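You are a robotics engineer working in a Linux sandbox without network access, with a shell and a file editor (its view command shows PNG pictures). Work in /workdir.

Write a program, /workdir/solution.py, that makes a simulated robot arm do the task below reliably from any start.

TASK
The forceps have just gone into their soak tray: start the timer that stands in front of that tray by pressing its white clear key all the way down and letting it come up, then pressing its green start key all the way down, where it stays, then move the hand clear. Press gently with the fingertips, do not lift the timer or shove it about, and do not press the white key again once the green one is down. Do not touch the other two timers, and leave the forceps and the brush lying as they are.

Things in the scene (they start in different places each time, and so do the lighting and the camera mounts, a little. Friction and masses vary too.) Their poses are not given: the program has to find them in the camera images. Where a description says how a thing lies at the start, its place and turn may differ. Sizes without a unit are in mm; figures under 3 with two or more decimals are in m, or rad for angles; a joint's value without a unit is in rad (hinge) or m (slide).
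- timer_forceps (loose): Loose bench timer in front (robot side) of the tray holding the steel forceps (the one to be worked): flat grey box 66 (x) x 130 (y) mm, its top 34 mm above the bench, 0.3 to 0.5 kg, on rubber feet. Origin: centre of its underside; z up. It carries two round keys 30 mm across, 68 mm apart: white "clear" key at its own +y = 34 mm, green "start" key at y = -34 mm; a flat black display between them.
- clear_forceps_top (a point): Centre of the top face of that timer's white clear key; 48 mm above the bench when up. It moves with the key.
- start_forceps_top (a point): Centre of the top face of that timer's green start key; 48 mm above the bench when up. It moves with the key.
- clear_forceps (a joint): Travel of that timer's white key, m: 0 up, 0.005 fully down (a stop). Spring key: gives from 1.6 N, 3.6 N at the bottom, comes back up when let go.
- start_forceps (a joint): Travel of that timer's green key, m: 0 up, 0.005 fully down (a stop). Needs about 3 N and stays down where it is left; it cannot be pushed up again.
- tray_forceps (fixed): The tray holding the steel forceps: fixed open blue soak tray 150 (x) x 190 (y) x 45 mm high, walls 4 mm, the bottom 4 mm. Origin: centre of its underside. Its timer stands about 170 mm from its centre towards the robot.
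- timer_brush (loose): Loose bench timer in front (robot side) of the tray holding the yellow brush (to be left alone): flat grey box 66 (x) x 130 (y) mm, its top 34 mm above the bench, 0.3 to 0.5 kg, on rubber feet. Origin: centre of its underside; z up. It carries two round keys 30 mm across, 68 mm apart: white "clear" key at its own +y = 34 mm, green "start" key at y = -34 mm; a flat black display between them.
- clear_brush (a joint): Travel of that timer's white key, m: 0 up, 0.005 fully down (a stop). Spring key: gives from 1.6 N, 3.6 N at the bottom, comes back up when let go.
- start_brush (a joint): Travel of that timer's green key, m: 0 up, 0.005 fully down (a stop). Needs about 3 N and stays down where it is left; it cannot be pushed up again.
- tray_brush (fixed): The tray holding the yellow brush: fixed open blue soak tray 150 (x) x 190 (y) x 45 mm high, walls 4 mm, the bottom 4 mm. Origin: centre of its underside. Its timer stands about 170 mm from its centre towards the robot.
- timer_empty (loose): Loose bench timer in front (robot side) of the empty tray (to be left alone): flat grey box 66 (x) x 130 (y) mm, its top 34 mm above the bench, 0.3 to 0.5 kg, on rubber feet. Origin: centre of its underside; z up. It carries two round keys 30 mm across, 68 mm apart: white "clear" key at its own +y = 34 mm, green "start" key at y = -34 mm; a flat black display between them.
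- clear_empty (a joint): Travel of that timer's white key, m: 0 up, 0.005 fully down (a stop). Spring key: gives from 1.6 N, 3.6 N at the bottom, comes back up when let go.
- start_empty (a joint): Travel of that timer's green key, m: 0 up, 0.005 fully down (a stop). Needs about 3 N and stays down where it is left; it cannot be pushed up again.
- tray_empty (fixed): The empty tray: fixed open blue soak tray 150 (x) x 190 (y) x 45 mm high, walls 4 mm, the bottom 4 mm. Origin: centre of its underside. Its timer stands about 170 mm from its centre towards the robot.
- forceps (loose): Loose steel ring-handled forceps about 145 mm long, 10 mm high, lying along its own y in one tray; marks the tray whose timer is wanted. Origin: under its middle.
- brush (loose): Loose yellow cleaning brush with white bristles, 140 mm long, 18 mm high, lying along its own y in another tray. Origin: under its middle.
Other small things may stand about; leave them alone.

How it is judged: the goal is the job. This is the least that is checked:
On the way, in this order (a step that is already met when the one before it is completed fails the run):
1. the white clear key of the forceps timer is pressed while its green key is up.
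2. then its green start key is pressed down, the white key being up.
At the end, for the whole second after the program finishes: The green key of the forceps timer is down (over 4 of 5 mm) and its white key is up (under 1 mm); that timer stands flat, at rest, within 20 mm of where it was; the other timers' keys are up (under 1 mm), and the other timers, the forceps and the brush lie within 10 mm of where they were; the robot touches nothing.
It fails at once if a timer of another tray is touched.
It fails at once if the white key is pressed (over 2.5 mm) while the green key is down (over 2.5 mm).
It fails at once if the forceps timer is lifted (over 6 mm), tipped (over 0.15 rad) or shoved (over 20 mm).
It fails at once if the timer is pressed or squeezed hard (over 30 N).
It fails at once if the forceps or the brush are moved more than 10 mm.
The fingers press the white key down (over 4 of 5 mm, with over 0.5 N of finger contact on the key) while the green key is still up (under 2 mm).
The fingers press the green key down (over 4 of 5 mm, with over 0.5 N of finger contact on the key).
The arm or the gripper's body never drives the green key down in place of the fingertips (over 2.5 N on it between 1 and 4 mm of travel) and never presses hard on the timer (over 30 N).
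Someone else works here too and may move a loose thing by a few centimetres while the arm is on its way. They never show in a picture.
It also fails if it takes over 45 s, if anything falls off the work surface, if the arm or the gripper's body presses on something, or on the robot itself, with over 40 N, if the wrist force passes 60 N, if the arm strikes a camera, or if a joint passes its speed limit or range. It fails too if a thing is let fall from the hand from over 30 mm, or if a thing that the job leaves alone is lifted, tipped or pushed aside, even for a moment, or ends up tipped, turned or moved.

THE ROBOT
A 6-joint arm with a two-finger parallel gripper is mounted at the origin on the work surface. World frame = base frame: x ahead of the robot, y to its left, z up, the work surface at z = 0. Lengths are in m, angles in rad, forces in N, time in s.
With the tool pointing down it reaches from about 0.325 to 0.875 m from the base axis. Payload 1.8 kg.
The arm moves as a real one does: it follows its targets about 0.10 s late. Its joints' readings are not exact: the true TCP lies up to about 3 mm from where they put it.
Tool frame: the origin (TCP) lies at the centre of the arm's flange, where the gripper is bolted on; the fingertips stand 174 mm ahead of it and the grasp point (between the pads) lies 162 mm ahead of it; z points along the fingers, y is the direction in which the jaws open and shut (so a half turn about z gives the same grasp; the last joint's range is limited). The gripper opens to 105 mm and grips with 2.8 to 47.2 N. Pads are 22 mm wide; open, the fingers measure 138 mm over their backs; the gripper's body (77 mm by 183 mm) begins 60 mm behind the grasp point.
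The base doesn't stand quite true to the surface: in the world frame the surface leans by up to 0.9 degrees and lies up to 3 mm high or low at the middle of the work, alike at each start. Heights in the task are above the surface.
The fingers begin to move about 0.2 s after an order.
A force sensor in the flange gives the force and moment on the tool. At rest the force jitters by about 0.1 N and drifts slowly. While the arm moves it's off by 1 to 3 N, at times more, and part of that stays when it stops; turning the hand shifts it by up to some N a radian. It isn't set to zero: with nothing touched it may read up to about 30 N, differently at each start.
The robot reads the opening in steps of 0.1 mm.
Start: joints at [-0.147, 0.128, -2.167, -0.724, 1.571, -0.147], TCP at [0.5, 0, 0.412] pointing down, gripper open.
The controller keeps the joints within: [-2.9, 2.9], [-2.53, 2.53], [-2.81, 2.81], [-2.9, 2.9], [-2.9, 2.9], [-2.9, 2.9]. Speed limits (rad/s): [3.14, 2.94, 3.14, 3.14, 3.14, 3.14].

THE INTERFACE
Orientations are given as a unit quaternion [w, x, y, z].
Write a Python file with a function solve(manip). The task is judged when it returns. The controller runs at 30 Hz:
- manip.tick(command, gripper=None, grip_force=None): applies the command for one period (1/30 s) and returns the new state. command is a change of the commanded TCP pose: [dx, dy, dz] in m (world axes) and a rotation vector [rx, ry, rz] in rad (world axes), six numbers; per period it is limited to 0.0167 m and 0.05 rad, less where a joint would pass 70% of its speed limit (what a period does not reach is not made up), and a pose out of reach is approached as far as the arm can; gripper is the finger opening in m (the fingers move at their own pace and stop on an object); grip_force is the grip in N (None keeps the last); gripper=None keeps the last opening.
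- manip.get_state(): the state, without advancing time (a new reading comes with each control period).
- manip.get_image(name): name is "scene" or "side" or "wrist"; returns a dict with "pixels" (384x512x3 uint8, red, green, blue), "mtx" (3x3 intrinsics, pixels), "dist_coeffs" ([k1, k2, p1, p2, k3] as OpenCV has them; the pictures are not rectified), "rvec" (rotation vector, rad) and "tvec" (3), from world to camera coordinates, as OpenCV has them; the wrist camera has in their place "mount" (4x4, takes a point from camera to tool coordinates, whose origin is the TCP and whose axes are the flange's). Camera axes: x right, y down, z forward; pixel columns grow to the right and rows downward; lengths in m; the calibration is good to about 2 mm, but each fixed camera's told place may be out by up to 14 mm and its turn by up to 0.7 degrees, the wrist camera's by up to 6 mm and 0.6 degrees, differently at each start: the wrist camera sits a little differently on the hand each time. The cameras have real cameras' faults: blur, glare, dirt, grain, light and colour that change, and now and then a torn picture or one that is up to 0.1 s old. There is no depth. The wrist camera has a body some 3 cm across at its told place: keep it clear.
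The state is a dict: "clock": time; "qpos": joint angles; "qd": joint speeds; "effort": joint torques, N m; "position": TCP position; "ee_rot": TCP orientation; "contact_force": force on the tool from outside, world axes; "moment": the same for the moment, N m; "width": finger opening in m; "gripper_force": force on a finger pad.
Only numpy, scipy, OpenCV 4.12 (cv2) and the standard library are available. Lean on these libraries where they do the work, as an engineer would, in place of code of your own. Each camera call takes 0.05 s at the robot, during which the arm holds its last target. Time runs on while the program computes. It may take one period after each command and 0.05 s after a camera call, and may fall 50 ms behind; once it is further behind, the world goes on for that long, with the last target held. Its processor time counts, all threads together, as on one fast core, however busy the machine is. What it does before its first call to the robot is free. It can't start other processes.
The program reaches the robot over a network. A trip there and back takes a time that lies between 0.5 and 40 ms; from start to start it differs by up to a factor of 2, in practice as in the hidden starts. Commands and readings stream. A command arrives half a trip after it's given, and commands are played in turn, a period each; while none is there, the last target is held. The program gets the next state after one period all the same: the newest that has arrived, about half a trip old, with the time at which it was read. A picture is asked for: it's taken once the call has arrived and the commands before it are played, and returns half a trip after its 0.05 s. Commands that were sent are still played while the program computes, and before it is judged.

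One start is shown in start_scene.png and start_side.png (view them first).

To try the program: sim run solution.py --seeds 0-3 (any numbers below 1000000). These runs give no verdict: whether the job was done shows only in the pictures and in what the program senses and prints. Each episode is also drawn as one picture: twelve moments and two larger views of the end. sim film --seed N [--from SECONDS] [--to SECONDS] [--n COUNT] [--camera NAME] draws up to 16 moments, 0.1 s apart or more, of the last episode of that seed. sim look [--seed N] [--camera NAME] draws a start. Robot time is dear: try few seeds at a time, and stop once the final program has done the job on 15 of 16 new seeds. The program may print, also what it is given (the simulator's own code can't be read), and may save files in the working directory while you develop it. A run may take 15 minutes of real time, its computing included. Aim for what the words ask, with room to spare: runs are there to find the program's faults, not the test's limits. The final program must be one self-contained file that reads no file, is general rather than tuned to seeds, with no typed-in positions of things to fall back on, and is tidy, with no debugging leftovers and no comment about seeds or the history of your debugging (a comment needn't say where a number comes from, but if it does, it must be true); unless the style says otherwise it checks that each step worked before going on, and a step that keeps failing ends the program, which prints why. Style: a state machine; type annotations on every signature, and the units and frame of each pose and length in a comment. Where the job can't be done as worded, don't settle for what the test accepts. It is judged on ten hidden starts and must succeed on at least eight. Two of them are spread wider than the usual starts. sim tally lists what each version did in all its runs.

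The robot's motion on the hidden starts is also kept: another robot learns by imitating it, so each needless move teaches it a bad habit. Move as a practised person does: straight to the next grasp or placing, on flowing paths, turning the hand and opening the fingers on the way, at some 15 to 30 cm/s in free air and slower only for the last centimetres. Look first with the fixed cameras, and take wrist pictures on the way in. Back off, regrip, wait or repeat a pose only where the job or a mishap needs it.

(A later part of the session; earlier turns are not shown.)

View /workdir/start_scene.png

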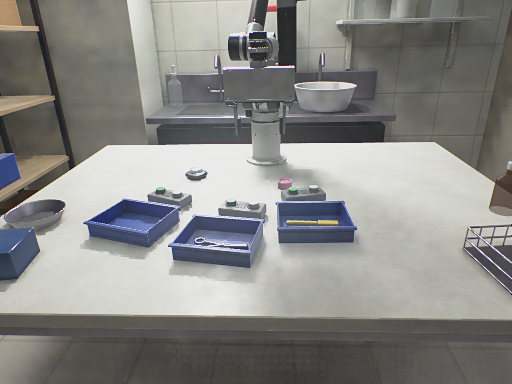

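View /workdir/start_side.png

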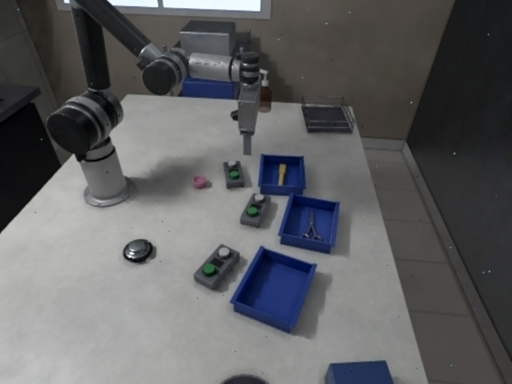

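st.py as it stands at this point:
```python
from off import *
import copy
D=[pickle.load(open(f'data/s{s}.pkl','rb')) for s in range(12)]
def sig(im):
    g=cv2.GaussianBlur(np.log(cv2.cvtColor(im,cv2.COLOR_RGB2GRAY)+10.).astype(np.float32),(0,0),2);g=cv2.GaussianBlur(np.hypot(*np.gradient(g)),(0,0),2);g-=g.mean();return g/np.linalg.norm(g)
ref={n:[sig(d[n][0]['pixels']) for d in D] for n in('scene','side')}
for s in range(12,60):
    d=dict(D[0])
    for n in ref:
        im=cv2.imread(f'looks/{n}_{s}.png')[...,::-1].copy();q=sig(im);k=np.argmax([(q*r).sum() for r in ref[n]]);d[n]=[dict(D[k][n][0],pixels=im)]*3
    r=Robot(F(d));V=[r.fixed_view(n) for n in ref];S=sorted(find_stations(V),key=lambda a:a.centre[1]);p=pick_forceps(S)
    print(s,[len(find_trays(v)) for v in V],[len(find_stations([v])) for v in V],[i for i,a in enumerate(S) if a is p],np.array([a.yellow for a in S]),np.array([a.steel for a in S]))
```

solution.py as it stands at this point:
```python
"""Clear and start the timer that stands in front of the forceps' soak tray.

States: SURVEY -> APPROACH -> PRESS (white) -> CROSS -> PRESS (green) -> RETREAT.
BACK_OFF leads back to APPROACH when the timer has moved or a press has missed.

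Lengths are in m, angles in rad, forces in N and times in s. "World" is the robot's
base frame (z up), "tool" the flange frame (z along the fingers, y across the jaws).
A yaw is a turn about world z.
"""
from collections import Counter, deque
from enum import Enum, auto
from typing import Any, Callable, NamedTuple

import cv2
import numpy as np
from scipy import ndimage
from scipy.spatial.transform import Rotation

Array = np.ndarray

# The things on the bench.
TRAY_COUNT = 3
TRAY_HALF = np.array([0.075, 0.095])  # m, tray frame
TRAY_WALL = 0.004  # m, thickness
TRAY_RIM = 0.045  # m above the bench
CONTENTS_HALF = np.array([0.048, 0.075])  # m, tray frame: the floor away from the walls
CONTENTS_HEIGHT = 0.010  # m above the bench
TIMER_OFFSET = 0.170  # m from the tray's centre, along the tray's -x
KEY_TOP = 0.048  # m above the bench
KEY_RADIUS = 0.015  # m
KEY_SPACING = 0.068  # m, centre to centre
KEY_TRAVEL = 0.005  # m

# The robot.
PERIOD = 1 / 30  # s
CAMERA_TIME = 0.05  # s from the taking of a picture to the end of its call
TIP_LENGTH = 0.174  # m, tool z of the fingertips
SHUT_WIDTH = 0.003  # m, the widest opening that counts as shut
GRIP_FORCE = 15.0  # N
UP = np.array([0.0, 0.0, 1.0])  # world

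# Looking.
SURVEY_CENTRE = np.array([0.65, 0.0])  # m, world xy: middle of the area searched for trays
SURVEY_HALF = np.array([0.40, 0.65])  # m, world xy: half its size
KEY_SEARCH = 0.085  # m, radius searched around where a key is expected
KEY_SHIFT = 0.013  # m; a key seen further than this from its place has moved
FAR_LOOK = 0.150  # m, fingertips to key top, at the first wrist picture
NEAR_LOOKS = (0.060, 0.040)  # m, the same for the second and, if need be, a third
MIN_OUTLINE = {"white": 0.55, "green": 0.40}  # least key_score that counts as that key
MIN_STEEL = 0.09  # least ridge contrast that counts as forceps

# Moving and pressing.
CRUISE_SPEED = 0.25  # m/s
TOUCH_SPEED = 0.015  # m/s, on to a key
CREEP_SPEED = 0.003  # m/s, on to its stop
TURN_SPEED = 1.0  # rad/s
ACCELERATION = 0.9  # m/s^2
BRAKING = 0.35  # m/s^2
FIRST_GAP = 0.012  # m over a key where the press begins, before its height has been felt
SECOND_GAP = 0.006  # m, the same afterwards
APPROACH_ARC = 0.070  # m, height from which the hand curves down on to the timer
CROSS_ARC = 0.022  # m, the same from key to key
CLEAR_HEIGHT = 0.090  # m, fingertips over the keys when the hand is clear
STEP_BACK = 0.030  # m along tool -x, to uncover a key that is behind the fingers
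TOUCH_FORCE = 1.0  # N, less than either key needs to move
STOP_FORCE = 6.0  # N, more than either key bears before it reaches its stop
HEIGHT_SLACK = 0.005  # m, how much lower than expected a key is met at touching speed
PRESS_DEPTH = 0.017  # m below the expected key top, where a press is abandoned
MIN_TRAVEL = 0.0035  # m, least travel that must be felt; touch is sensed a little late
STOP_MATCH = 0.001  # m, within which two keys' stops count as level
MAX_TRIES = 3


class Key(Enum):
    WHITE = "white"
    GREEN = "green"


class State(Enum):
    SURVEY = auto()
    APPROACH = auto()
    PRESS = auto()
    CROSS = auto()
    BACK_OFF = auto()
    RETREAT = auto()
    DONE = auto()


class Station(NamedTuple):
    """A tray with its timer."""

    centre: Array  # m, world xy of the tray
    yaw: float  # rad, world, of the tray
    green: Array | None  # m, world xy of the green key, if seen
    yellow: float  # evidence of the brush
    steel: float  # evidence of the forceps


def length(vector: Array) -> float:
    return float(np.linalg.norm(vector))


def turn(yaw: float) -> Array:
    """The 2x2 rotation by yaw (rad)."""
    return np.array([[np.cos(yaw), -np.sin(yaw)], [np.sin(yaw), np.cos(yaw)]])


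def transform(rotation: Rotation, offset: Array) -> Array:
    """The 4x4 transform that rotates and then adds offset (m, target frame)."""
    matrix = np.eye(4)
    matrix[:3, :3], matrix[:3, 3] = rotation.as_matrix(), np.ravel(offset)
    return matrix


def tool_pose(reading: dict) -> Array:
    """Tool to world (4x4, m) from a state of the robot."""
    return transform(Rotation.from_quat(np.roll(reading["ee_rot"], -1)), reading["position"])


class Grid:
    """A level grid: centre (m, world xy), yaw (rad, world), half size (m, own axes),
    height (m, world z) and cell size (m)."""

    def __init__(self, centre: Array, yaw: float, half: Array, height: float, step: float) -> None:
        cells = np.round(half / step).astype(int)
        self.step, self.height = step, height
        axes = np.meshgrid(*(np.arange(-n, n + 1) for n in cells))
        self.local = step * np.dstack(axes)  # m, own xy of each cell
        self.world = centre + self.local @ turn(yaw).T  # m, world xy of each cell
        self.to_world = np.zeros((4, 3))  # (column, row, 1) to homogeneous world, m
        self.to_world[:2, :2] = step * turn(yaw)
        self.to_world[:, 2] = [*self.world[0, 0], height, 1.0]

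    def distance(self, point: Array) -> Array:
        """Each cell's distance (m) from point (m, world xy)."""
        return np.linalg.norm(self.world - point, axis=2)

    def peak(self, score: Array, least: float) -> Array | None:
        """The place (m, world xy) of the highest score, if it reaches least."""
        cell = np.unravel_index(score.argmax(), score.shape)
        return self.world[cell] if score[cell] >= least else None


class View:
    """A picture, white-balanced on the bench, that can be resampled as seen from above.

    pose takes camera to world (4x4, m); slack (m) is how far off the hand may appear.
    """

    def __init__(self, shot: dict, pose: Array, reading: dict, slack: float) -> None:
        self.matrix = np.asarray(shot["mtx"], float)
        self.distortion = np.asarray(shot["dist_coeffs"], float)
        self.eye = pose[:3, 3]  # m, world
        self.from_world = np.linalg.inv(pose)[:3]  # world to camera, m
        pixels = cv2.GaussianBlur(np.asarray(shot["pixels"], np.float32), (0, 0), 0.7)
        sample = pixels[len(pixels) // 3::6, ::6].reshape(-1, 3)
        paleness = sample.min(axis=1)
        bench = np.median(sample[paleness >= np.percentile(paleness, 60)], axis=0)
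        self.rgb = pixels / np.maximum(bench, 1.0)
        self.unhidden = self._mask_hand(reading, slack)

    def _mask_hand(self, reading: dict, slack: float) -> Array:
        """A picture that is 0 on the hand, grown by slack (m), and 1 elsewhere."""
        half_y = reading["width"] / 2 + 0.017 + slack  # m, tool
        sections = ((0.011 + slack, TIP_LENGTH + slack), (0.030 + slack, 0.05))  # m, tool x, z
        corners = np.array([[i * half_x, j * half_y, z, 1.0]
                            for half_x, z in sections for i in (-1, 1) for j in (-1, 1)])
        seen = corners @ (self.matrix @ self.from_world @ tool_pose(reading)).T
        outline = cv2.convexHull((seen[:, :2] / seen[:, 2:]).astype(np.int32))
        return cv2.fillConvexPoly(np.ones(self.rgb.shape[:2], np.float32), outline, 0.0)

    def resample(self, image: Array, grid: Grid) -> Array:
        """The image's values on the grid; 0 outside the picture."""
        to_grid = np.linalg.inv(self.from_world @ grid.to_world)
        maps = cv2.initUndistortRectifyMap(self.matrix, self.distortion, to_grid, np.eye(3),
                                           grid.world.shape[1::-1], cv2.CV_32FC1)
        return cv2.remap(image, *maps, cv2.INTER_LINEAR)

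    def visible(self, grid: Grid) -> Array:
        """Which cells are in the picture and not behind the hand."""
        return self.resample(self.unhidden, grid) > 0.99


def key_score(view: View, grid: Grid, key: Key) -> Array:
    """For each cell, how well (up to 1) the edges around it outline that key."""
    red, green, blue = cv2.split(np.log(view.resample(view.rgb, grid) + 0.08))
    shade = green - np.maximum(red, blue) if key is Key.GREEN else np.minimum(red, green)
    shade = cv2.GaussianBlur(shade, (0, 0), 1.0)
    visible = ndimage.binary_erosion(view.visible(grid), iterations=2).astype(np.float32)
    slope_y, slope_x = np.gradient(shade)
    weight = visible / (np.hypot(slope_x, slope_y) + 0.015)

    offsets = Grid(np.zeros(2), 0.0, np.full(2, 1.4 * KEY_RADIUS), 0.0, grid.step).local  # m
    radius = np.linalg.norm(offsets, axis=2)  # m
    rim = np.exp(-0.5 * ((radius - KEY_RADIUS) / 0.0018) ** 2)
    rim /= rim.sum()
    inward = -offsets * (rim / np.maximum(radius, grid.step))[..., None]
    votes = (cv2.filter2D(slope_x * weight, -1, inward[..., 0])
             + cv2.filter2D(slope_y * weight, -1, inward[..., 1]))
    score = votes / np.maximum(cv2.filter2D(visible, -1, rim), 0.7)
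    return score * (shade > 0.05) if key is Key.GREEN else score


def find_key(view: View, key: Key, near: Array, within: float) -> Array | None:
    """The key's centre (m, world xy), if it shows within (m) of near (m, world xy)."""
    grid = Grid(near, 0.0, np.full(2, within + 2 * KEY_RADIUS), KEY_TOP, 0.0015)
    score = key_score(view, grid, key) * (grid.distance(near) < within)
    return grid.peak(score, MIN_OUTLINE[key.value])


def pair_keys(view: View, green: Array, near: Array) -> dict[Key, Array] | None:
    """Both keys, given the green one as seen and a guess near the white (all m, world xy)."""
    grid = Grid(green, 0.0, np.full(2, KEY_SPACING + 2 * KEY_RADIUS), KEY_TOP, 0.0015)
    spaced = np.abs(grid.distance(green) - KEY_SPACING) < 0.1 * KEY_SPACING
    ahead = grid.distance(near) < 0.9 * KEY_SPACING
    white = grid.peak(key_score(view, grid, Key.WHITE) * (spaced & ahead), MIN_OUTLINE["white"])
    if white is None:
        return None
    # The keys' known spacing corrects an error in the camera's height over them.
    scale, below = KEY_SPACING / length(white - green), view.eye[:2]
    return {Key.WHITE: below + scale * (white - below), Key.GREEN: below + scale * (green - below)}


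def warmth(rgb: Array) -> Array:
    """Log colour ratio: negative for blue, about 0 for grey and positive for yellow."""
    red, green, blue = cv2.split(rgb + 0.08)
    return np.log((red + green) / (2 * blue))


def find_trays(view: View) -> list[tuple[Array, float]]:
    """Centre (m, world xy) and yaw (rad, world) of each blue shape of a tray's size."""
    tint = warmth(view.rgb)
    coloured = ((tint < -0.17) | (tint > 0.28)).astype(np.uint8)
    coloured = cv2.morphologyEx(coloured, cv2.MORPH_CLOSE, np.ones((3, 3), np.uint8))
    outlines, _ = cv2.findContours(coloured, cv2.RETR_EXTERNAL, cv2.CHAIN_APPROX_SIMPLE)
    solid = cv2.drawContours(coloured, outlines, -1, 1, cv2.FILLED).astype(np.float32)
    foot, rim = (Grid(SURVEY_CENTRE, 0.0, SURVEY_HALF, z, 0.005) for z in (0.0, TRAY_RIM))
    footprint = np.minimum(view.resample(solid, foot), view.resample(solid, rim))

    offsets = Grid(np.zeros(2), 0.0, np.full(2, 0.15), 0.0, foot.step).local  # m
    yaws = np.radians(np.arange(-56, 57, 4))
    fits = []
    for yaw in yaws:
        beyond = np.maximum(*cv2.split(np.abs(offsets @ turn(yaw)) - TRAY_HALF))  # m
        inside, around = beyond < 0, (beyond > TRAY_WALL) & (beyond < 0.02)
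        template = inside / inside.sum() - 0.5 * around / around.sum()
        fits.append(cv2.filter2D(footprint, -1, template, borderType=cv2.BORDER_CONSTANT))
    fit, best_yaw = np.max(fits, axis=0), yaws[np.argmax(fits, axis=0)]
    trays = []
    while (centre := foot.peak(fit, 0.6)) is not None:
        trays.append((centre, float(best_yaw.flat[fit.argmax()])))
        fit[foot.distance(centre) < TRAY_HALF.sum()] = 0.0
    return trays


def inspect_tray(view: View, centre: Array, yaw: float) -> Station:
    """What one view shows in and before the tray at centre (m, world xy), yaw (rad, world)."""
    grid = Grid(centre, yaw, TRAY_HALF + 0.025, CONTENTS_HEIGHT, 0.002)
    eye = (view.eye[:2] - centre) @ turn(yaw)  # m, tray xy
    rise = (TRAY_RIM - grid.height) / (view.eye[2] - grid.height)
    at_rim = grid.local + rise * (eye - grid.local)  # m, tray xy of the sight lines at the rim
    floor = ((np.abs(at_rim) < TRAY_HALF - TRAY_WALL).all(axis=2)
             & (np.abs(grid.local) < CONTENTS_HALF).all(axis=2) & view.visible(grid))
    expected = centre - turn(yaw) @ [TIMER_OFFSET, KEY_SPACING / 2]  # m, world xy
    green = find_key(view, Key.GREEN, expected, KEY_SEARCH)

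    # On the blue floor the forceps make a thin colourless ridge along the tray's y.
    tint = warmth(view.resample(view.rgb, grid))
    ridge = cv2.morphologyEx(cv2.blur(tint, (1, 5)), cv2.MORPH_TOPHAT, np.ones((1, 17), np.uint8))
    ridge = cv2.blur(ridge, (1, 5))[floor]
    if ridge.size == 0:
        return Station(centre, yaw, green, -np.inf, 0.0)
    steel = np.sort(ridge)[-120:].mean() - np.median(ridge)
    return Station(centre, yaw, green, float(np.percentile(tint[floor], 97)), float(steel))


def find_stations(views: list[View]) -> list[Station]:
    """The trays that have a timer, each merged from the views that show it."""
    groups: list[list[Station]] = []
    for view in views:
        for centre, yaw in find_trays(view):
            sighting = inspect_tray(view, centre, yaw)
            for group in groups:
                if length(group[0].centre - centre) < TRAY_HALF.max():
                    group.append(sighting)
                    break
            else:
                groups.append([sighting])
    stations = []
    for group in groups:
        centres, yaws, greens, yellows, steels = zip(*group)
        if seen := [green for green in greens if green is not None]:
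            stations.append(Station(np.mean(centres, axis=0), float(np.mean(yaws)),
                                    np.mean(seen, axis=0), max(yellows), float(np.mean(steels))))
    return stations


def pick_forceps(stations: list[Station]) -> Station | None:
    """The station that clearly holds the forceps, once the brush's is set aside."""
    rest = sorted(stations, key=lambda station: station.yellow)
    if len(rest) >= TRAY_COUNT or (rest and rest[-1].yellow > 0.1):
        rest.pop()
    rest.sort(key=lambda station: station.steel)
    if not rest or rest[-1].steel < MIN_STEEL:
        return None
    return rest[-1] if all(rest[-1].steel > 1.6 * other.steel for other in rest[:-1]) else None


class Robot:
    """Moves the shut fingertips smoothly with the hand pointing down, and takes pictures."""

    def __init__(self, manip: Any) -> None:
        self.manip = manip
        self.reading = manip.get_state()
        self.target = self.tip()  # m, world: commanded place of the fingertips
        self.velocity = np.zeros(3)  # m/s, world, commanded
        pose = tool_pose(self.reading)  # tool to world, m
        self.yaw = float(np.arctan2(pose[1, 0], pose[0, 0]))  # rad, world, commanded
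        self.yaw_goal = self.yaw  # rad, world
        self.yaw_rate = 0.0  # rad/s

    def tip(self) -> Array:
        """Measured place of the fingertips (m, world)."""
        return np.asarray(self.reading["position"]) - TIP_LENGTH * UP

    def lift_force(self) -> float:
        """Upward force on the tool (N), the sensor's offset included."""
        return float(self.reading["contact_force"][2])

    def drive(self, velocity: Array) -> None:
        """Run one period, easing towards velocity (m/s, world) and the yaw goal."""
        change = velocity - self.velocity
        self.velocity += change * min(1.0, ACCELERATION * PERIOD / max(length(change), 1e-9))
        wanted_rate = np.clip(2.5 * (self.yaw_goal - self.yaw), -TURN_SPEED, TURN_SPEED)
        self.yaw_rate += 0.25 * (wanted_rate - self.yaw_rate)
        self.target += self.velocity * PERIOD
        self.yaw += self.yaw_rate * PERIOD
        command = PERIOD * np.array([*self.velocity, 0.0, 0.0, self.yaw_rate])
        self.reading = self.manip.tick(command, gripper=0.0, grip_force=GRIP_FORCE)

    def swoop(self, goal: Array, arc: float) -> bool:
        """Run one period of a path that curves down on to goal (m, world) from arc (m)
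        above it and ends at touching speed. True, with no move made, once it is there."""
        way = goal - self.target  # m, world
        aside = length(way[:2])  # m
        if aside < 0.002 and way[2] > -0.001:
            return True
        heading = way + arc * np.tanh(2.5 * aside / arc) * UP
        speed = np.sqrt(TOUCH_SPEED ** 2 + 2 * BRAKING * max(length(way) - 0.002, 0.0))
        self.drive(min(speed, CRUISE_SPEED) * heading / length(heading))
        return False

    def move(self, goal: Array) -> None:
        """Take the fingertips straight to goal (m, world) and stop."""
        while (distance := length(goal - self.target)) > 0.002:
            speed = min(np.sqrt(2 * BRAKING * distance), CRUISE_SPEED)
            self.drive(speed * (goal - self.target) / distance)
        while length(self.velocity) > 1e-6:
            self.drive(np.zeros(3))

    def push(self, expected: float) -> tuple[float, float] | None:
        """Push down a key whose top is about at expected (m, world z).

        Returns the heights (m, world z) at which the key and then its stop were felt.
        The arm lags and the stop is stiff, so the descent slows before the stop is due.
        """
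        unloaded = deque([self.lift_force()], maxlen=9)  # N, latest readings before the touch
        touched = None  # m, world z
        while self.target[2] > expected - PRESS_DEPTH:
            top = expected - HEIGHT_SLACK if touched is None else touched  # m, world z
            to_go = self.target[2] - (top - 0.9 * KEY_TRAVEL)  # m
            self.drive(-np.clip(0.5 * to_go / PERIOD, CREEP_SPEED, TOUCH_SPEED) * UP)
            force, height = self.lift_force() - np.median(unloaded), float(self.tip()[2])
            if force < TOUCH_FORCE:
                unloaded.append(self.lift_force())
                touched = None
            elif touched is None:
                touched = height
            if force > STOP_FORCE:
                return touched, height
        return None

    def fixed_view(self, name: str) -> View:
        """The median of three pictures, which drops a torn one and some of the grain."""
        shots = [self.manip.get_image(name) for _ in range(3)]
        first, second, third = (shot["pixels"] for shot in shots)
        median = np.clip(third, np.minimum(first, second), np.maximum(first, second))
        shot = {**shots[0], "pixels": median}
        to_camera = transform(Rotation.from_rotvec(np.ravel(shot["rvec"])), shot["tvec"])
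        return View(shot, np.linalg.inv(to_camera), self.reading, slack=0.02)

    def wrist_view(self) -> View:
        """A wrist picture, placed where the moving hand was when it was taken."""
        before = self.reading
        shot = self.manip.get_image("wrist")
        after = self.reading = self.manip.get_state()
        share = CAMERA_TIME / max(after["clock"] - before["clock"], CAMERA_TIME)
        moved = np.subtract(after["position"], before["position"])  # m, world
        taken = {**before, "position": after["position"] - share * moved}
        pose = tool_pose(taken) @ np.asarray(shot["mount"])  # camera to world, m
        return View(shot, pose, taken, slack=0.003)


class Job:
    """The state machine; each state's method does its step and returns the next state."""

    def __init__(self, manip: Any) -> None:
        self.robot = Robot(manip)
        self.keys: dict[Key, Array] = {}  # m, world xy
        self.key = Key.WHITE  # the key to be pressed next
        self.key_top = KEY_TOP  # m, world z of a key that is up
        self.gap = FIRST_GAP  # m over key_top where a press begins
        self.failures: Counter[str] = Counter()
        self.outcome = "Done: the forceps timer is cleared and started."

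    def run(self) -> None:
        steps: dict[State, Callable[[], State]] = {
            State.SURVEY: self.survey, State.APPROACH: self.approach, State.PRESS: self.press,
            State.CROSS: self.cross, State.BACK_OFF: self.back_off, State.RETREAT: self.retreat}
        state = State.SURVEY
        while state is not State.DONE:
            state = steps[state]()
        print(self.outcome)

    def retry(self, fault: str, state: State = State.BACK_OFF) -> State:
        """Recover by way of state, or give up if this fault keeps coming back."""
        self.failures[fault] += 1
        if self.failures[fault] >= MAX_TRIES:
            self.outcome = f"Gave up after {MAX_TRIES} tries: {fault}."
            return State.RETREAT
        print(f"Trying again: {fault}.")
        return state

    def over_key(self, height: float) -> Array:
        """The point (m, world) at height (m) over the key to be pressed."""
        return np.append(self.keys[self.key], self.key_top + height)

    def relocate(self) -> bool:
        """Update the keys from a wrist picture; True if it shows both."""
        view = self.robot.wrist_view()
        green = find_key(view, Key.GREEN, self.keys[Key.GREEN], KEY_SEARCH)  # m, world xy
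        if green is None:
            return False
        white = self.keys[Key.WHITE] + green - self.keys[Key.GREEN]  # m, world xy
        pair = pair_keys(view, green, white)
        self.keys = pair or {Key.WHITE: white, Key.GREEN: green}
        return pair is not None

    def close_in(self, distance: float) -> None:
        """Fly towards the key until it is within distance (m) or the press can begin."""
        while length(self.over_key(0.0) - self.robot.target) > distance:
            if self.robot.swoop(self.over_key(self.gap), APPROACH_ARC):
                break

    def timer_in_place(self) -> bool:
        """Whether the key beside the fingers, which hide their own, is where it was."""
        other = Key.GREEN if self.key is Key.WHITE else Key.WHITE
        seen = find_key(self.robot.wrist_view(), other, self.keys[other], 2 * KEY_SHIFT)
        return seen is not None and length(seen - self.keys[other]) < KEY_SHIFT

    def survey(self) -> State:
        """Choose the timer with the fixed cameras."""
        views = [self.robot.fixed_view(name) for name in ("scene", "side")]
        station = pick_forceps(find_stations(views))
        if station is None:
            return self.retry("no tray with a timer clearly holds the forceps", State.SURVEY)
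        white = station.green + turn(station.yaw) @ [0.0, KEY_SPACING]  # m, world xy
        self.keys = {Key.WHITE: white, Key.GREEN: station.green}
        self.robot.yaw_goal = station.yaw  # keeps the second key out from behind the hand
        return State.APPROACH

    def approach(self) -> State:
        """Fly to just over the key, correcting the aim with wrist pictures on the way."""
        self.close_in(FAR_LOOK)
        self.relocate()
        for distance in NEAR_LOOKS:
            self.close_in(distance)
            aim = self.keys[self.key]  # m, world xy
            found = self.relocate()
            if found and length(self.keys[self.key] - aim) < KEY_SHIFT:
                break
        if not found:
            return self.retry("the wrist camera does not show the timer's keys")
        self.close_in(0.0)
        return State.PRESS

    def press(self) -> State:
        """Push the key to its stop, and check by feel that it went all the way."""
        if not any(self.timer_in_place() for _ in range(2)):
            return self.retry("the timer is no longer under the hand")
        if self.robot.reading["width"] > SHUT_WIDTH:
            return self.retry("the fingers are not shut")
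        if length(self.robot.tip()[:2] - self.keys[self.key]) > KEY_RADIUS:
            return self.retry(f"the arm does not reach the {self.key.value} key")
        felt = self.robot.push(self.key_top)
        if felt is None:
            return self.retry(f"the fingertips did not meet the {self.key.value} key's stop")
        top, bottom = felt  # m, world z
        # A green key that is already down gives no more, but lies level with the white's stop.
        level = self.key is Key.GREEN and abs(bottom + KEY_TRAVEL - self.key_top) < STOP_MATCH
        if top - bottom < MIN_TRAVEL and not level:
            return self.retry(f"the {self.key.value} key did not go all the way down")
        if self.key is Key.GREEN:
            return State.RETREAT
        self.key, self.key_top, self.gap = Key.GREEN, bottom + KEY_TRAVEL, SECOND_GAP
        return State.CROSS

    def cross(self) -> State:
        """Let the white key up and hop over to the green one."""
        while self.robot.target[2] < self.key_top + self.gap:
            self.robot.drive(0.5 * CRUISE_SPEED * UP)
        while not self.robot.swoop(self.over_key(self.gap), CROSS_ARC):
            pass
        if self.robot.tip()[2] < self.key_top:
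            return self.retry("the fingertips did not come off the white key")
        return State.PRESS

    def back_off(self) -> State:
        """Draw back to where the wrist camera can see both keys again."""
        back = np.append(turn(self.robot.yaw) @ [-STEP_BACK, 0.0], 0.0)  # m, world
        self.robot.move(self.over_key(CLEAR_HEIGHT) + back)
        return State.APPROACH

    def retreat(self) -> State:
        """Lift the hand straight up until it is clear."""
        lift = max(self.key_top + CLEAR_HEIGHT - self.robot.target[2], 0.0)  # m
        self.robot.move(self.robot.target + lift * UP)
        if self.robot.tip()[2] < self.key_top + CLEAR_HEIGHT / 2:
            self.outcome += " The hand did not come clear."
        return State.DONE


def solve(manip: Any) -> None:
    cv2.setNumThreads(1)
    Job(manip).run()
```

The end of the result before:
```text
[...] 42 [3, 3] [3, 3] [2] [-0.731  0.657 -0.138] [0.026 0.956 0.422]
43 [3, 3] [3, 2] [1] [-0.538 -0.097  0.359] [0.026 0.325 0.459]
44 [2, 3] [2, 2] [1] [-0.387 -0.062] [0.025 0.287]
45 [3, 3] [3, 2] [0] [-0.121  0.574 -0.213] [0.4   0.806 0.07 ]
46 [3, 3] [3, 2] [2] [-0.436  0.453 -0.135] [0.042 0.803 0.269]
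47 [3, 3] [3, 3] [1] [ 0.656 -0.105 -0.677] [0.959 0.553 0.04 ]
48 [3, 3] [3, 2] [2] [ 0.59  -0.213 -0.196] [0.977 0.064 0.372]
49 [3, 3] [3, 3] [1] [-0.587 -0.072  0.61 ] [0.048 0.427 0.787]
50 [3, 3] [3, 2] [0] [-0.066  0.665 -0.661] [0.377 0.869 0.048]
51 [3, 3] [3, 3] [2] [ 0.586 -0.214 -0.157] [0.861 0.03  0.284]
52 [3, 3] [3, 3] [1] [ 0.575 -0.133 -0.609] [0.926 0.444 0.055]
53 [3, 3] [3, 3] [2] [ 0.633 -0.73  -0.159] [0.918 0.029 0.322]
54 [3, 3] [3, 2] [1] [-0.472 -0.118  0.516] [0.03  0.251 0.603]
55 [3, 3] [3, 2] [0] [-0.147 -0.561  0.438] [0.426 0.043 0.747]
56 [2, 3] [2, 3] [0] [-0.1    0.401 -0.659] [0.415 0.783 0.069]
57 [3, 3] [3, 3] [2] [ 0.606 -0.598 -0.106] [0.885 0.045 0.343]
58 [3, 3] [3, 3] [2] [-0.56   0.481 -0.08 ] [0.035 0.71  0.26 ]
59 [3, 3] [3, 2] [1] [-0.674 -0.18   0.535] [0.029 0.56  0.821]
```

```bash
cd /workdir; python3 -c "
import cv2,numpy as np
cv2.imwrite('pics/t.png',np.vstack([np.hstack([cv2.imread(f'looks/{c}_{s}.png') for s in (34,37,44,56)]) for c in ('scene','side')]))"
```

View /workdir/pics/t.png

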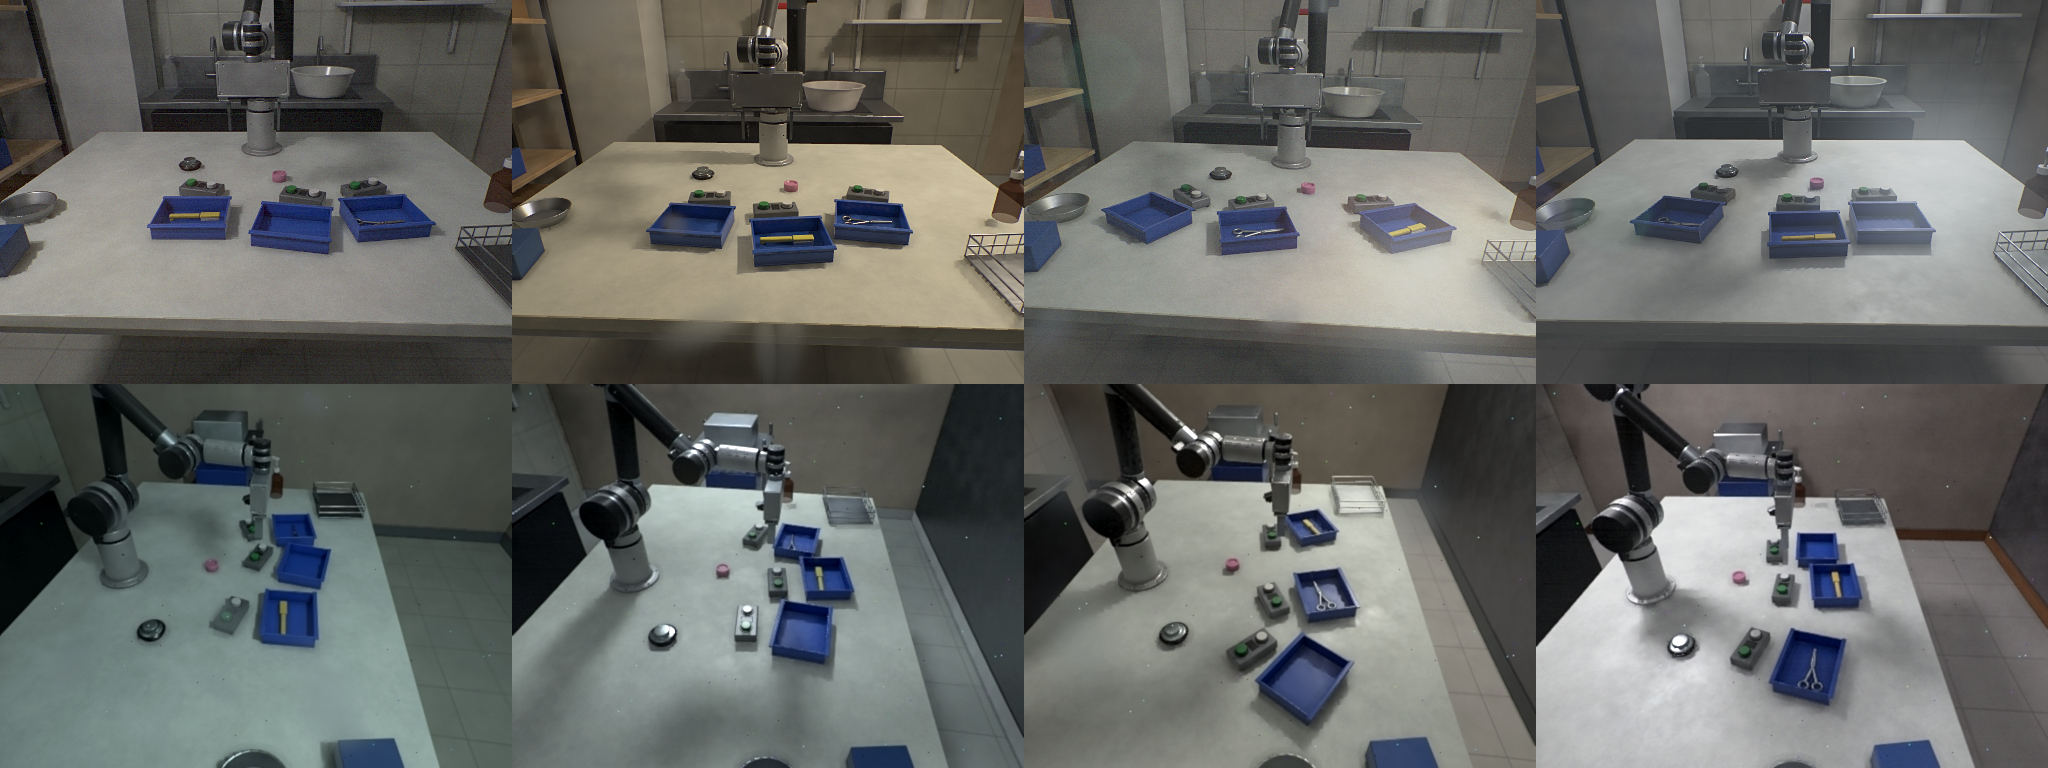

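```bash
cd /workdir; python3 - <<'E'
t=open('solution.py').read()
def r(a,b):
    global t
    assert t.count(a)==1,a
    t=t.replace(a,b)
r('''        if seen := [green for green in greens if green is not None]:
            stations.append(Station(np.mean(centres, axis=0), float(np.mean(yaws)),
                                    np.mean(seen, axis=0), max(yellows), float(np.mean(steels))))
    return stations
''','''        seen = [green for green in greens if green is not None]
        stations.append(Station(np.mean(centres, axis=0), float(np.mean(yaws)),
                                np.mean(seen, axis=0) if seen else None,
                                max(yellows), float(np.mean(steels))))
    return sorted(stations, key=lambda station: station.green is None)[:TRAY_COUNT]
''')
r("The trays that have a timer, each merged from the views that show it.","The trays, each merged from the views that show it; those with a timer come first.")
r('''    expected = centre - turn(yaw) @ [TIMER_OFFSET, KEY_SPACING / 2]  # m, world xy
    green = find_key(view, Key.GREEN, expected, KEY_SEARCH)''','''    green = find_key(view, Key.GREEN, expect_green(centre, yaw), KEY_SEARCH)  # m, world xy''')
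r("def inspect_tray",'''def expect_green(centre: Array, yaw: float) -> Array:
    """The green key's rough place for a tray at centre (both m, world xy) and yaw (rad, world)."""
    return centre - turn(yaw) @ [TIMER_OFFSET, KEY_SPACING / 2]


def inspect_tray''')
r('''        white = station.green + turn(station.yaw) @ [0.0, KEY_SPACING]  # m, world xy
        self.keys = {Key.WHITE: white, Key.GREEN: station.green}''','''        green = station.green  # m, world xy
        if green is None:
            green = expect_green(station.centre, station.yaw)
        white = green + turn(station.yaw) @ [0.0, KEY_SPACING]  # m, world xy
        self.keys = {Key.WHITE: white, Key.GREEN: green}''')
r("tint < -0.17","tint < -0.13")
r("    scale, below = KEY_SPACING / length(white - green), view.eye[:2]\n","    scale = KEY_SPACING / length(white - green)\n    below = view.eye[:2]  # m, world xy of the camera\n")
open('solution.py','w').write(t)
E
python3 st.py; awk 'length>100' solution.py
```

```text
12 [3, 3] [3, 3] [0] [-0.131  0.574 -0.425] [0.314 0.91  0.023]
13 [3, 3] [3, 3] [0] [-0.117  0.661 -0.531] [0.395 0.753 0.032]
14 [3, 3] [3, 3] [1] [ 0.697 -0.092 -0.617] [0.982 0.387 0.042]
15 [3, 3] [3, 3] [2] [ 0.602 -0.662 -0.171] [1.042 0.021 0.272]
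16 [3, 3] [3, 3] [0] [-0.046  0.559 -0.353] [0.351 0.759 0.023]
17 [3, 3] [3, 3] [2] [ 0.601 -0.435 -0.107] [0.844 0.023 0.234]
18 [3, 3] [3, 3] [2] [ 0.5   -0.465 -0.127] [0.842 0.042 0.201]
19 [3, 3] [3, 3] [1] [ 0.545 -0.094 -0.671] [0.957 0.441 0.021]
20 [3, 3] [3, 3] [2] [ 0.461 -0.516 -0.231] [0.793 0.053 0.352]
21 [3, 3] [3, 3] [0] [-0.118 -0.34   0.31 ] [0.328 0.025 0.478]
22 [3, 3] [3, 3] [0] [-0.177 -0.588  0.617] [0.545 0.057 0.76 ]
23 [3, 3] [3, 3] [2] [-0.656  0.649 -0.198] [0.018 1.016 0.359]
24 [3, 3] [3, 3] [2] [-0.233  0.626 -0.088] [0.028 0.604 0.358]
25 [3, 3] [3, 3] [0] [-0.09   0.612 -0.566] [0.363 0.844 0.025]
26 [3, 3] [3, 3] [1] [ 0.51  -0.099 -0.48 ] [0.753 0.291 0.045]
27 [3, 3] [3, 3] [2] [-0.595  0.564 -0.103] [0.013 0.747 0.431]
28 [3, 3] [3, 3] [1] [ 0.615 -0.143 -0.684] [1.045 0.427 0.029]
29 [3, 3] [3, 3] [2] [-0.296  0.526 -0.144] [0.012 0.501 0.185]
30 [3, 3] [3, 3] [0] [-0.032 -0.612  0.628] [0.463 0.027 0.758]
31 [3, 3] [3, 3] [0] [-0.161  0.557 -0.54 ] [0.255 0.632 0.032]
32 [3, 3] [3, 3] [2] [ 0.667 -0.434 -0.054] [0.645 0.028 0.307]
33 [3, 3] [3, 3] [0] [-0.135  0.566 -0.427] [0.402 0.857 0.028]
34 [3, 3] [3, 3] [2] [ 0.644 -0.667 -0.169] [0.842 0.053 0.346]
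35 [3, 3] [3, 3] [0] [-0.063 -0.187  0.574] [0.34  0.035 0.676]
36 [3, 3] [3, 3] [1] [-0.608 -0.103  0.668] [0.035 0.411 0.77 ]
37 [3, 3] [3, 3] [2] [-0.339  0.638 -0.156] [0.034 0.87  0.336]
38 [3, 3] [3, 3] [2] [ 0.408 -0.518 -0.116] [0.692 0.029 0.304]
39 [3, 3] [3, 3] [1] [-0.545 -0.118  0.638] [0.014 0.335 0.827]
40 [3, 3] [3, 3] [1] [-0.396 -0.114  0.474] [0.049 0.37  0.62 ]
41 [3, 3] [3, 3] [0] [-0.133 -0.7    0.666] [0.52  0.041 0.8  ]
42 [3, 3] [3, 3] [2] [-0.664  0.657 -0.141] [0.03  0.956 0.427]
43 [3, 3] [3, 3] [1] [-0.498 -0.097  0.36 ] [0.025 0.325 0.452]
44 [2, 3] [2, 3] [1] [-0.387 -0.062  0.233] [0.025 0.29  0.302]
45 [3, 3] [3, 3] [0] [-0.121  0.574 -0.213] [0.4   0.806 0.073]
46 [3, 3] [3, 3] [2] [-0.46   0.453 -0.135] [0.037 0.806 0.275]
47 [3, 3] [3, 3] [1] [ 0.656 -0.105 -0.677] [0.958 0.553 0.04 ]
48 [3, 3] [3, 3] [2] [ 0.59  -0.214 -0.196] [0.571 0.062 0.372]
49 [3, 3] [3, 3] [1] [-0.587 -0.072  0.61 ] [0.048 0.427 0.787]
50 [3, 3] [3, 3] [0] [-0.066  0.665 -0.7  ] [0.377 0.867 0.043]
51 [3, 3] [3, 3] [2] [ 0.584 -0.229 -0.157] [0.863 0.029 0.285]
52 [3, 3] [3, 3] [1] [ 0.575 -0.133 -0.609] [0.926 0.444 0.055]
53 [3, 3] [3, 3] [2] [ 0.633 -0.73  -0.159] [0.929 0.029 0.322]
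54 [3, 3] [3, 3] [1] [-0.472 -0.118  0.519] [0.03  0.252 0.592]
55 [3, 3] [3, 3] [0] [-0.147 -0.559  0.438] [0.426 0.044 0.746]
56 [3, 3] [3, 3] [0] [-0.105  0.401 -0.158] [0.414 0.778 0.041]
57 [3, 3] [3, 3] [2] [ 0.605 -0.56  -0.106] [0.903 0.041 0.345]
58 [3, 3] [3, 3] [2] [-0.509  0.481 -0.08 ] [0.031 0.712 0.26 ]
59 [3, 3] [3, 3] [1] [-0.674 -0.18   0.535] [0.028 0.563 0.822]
```

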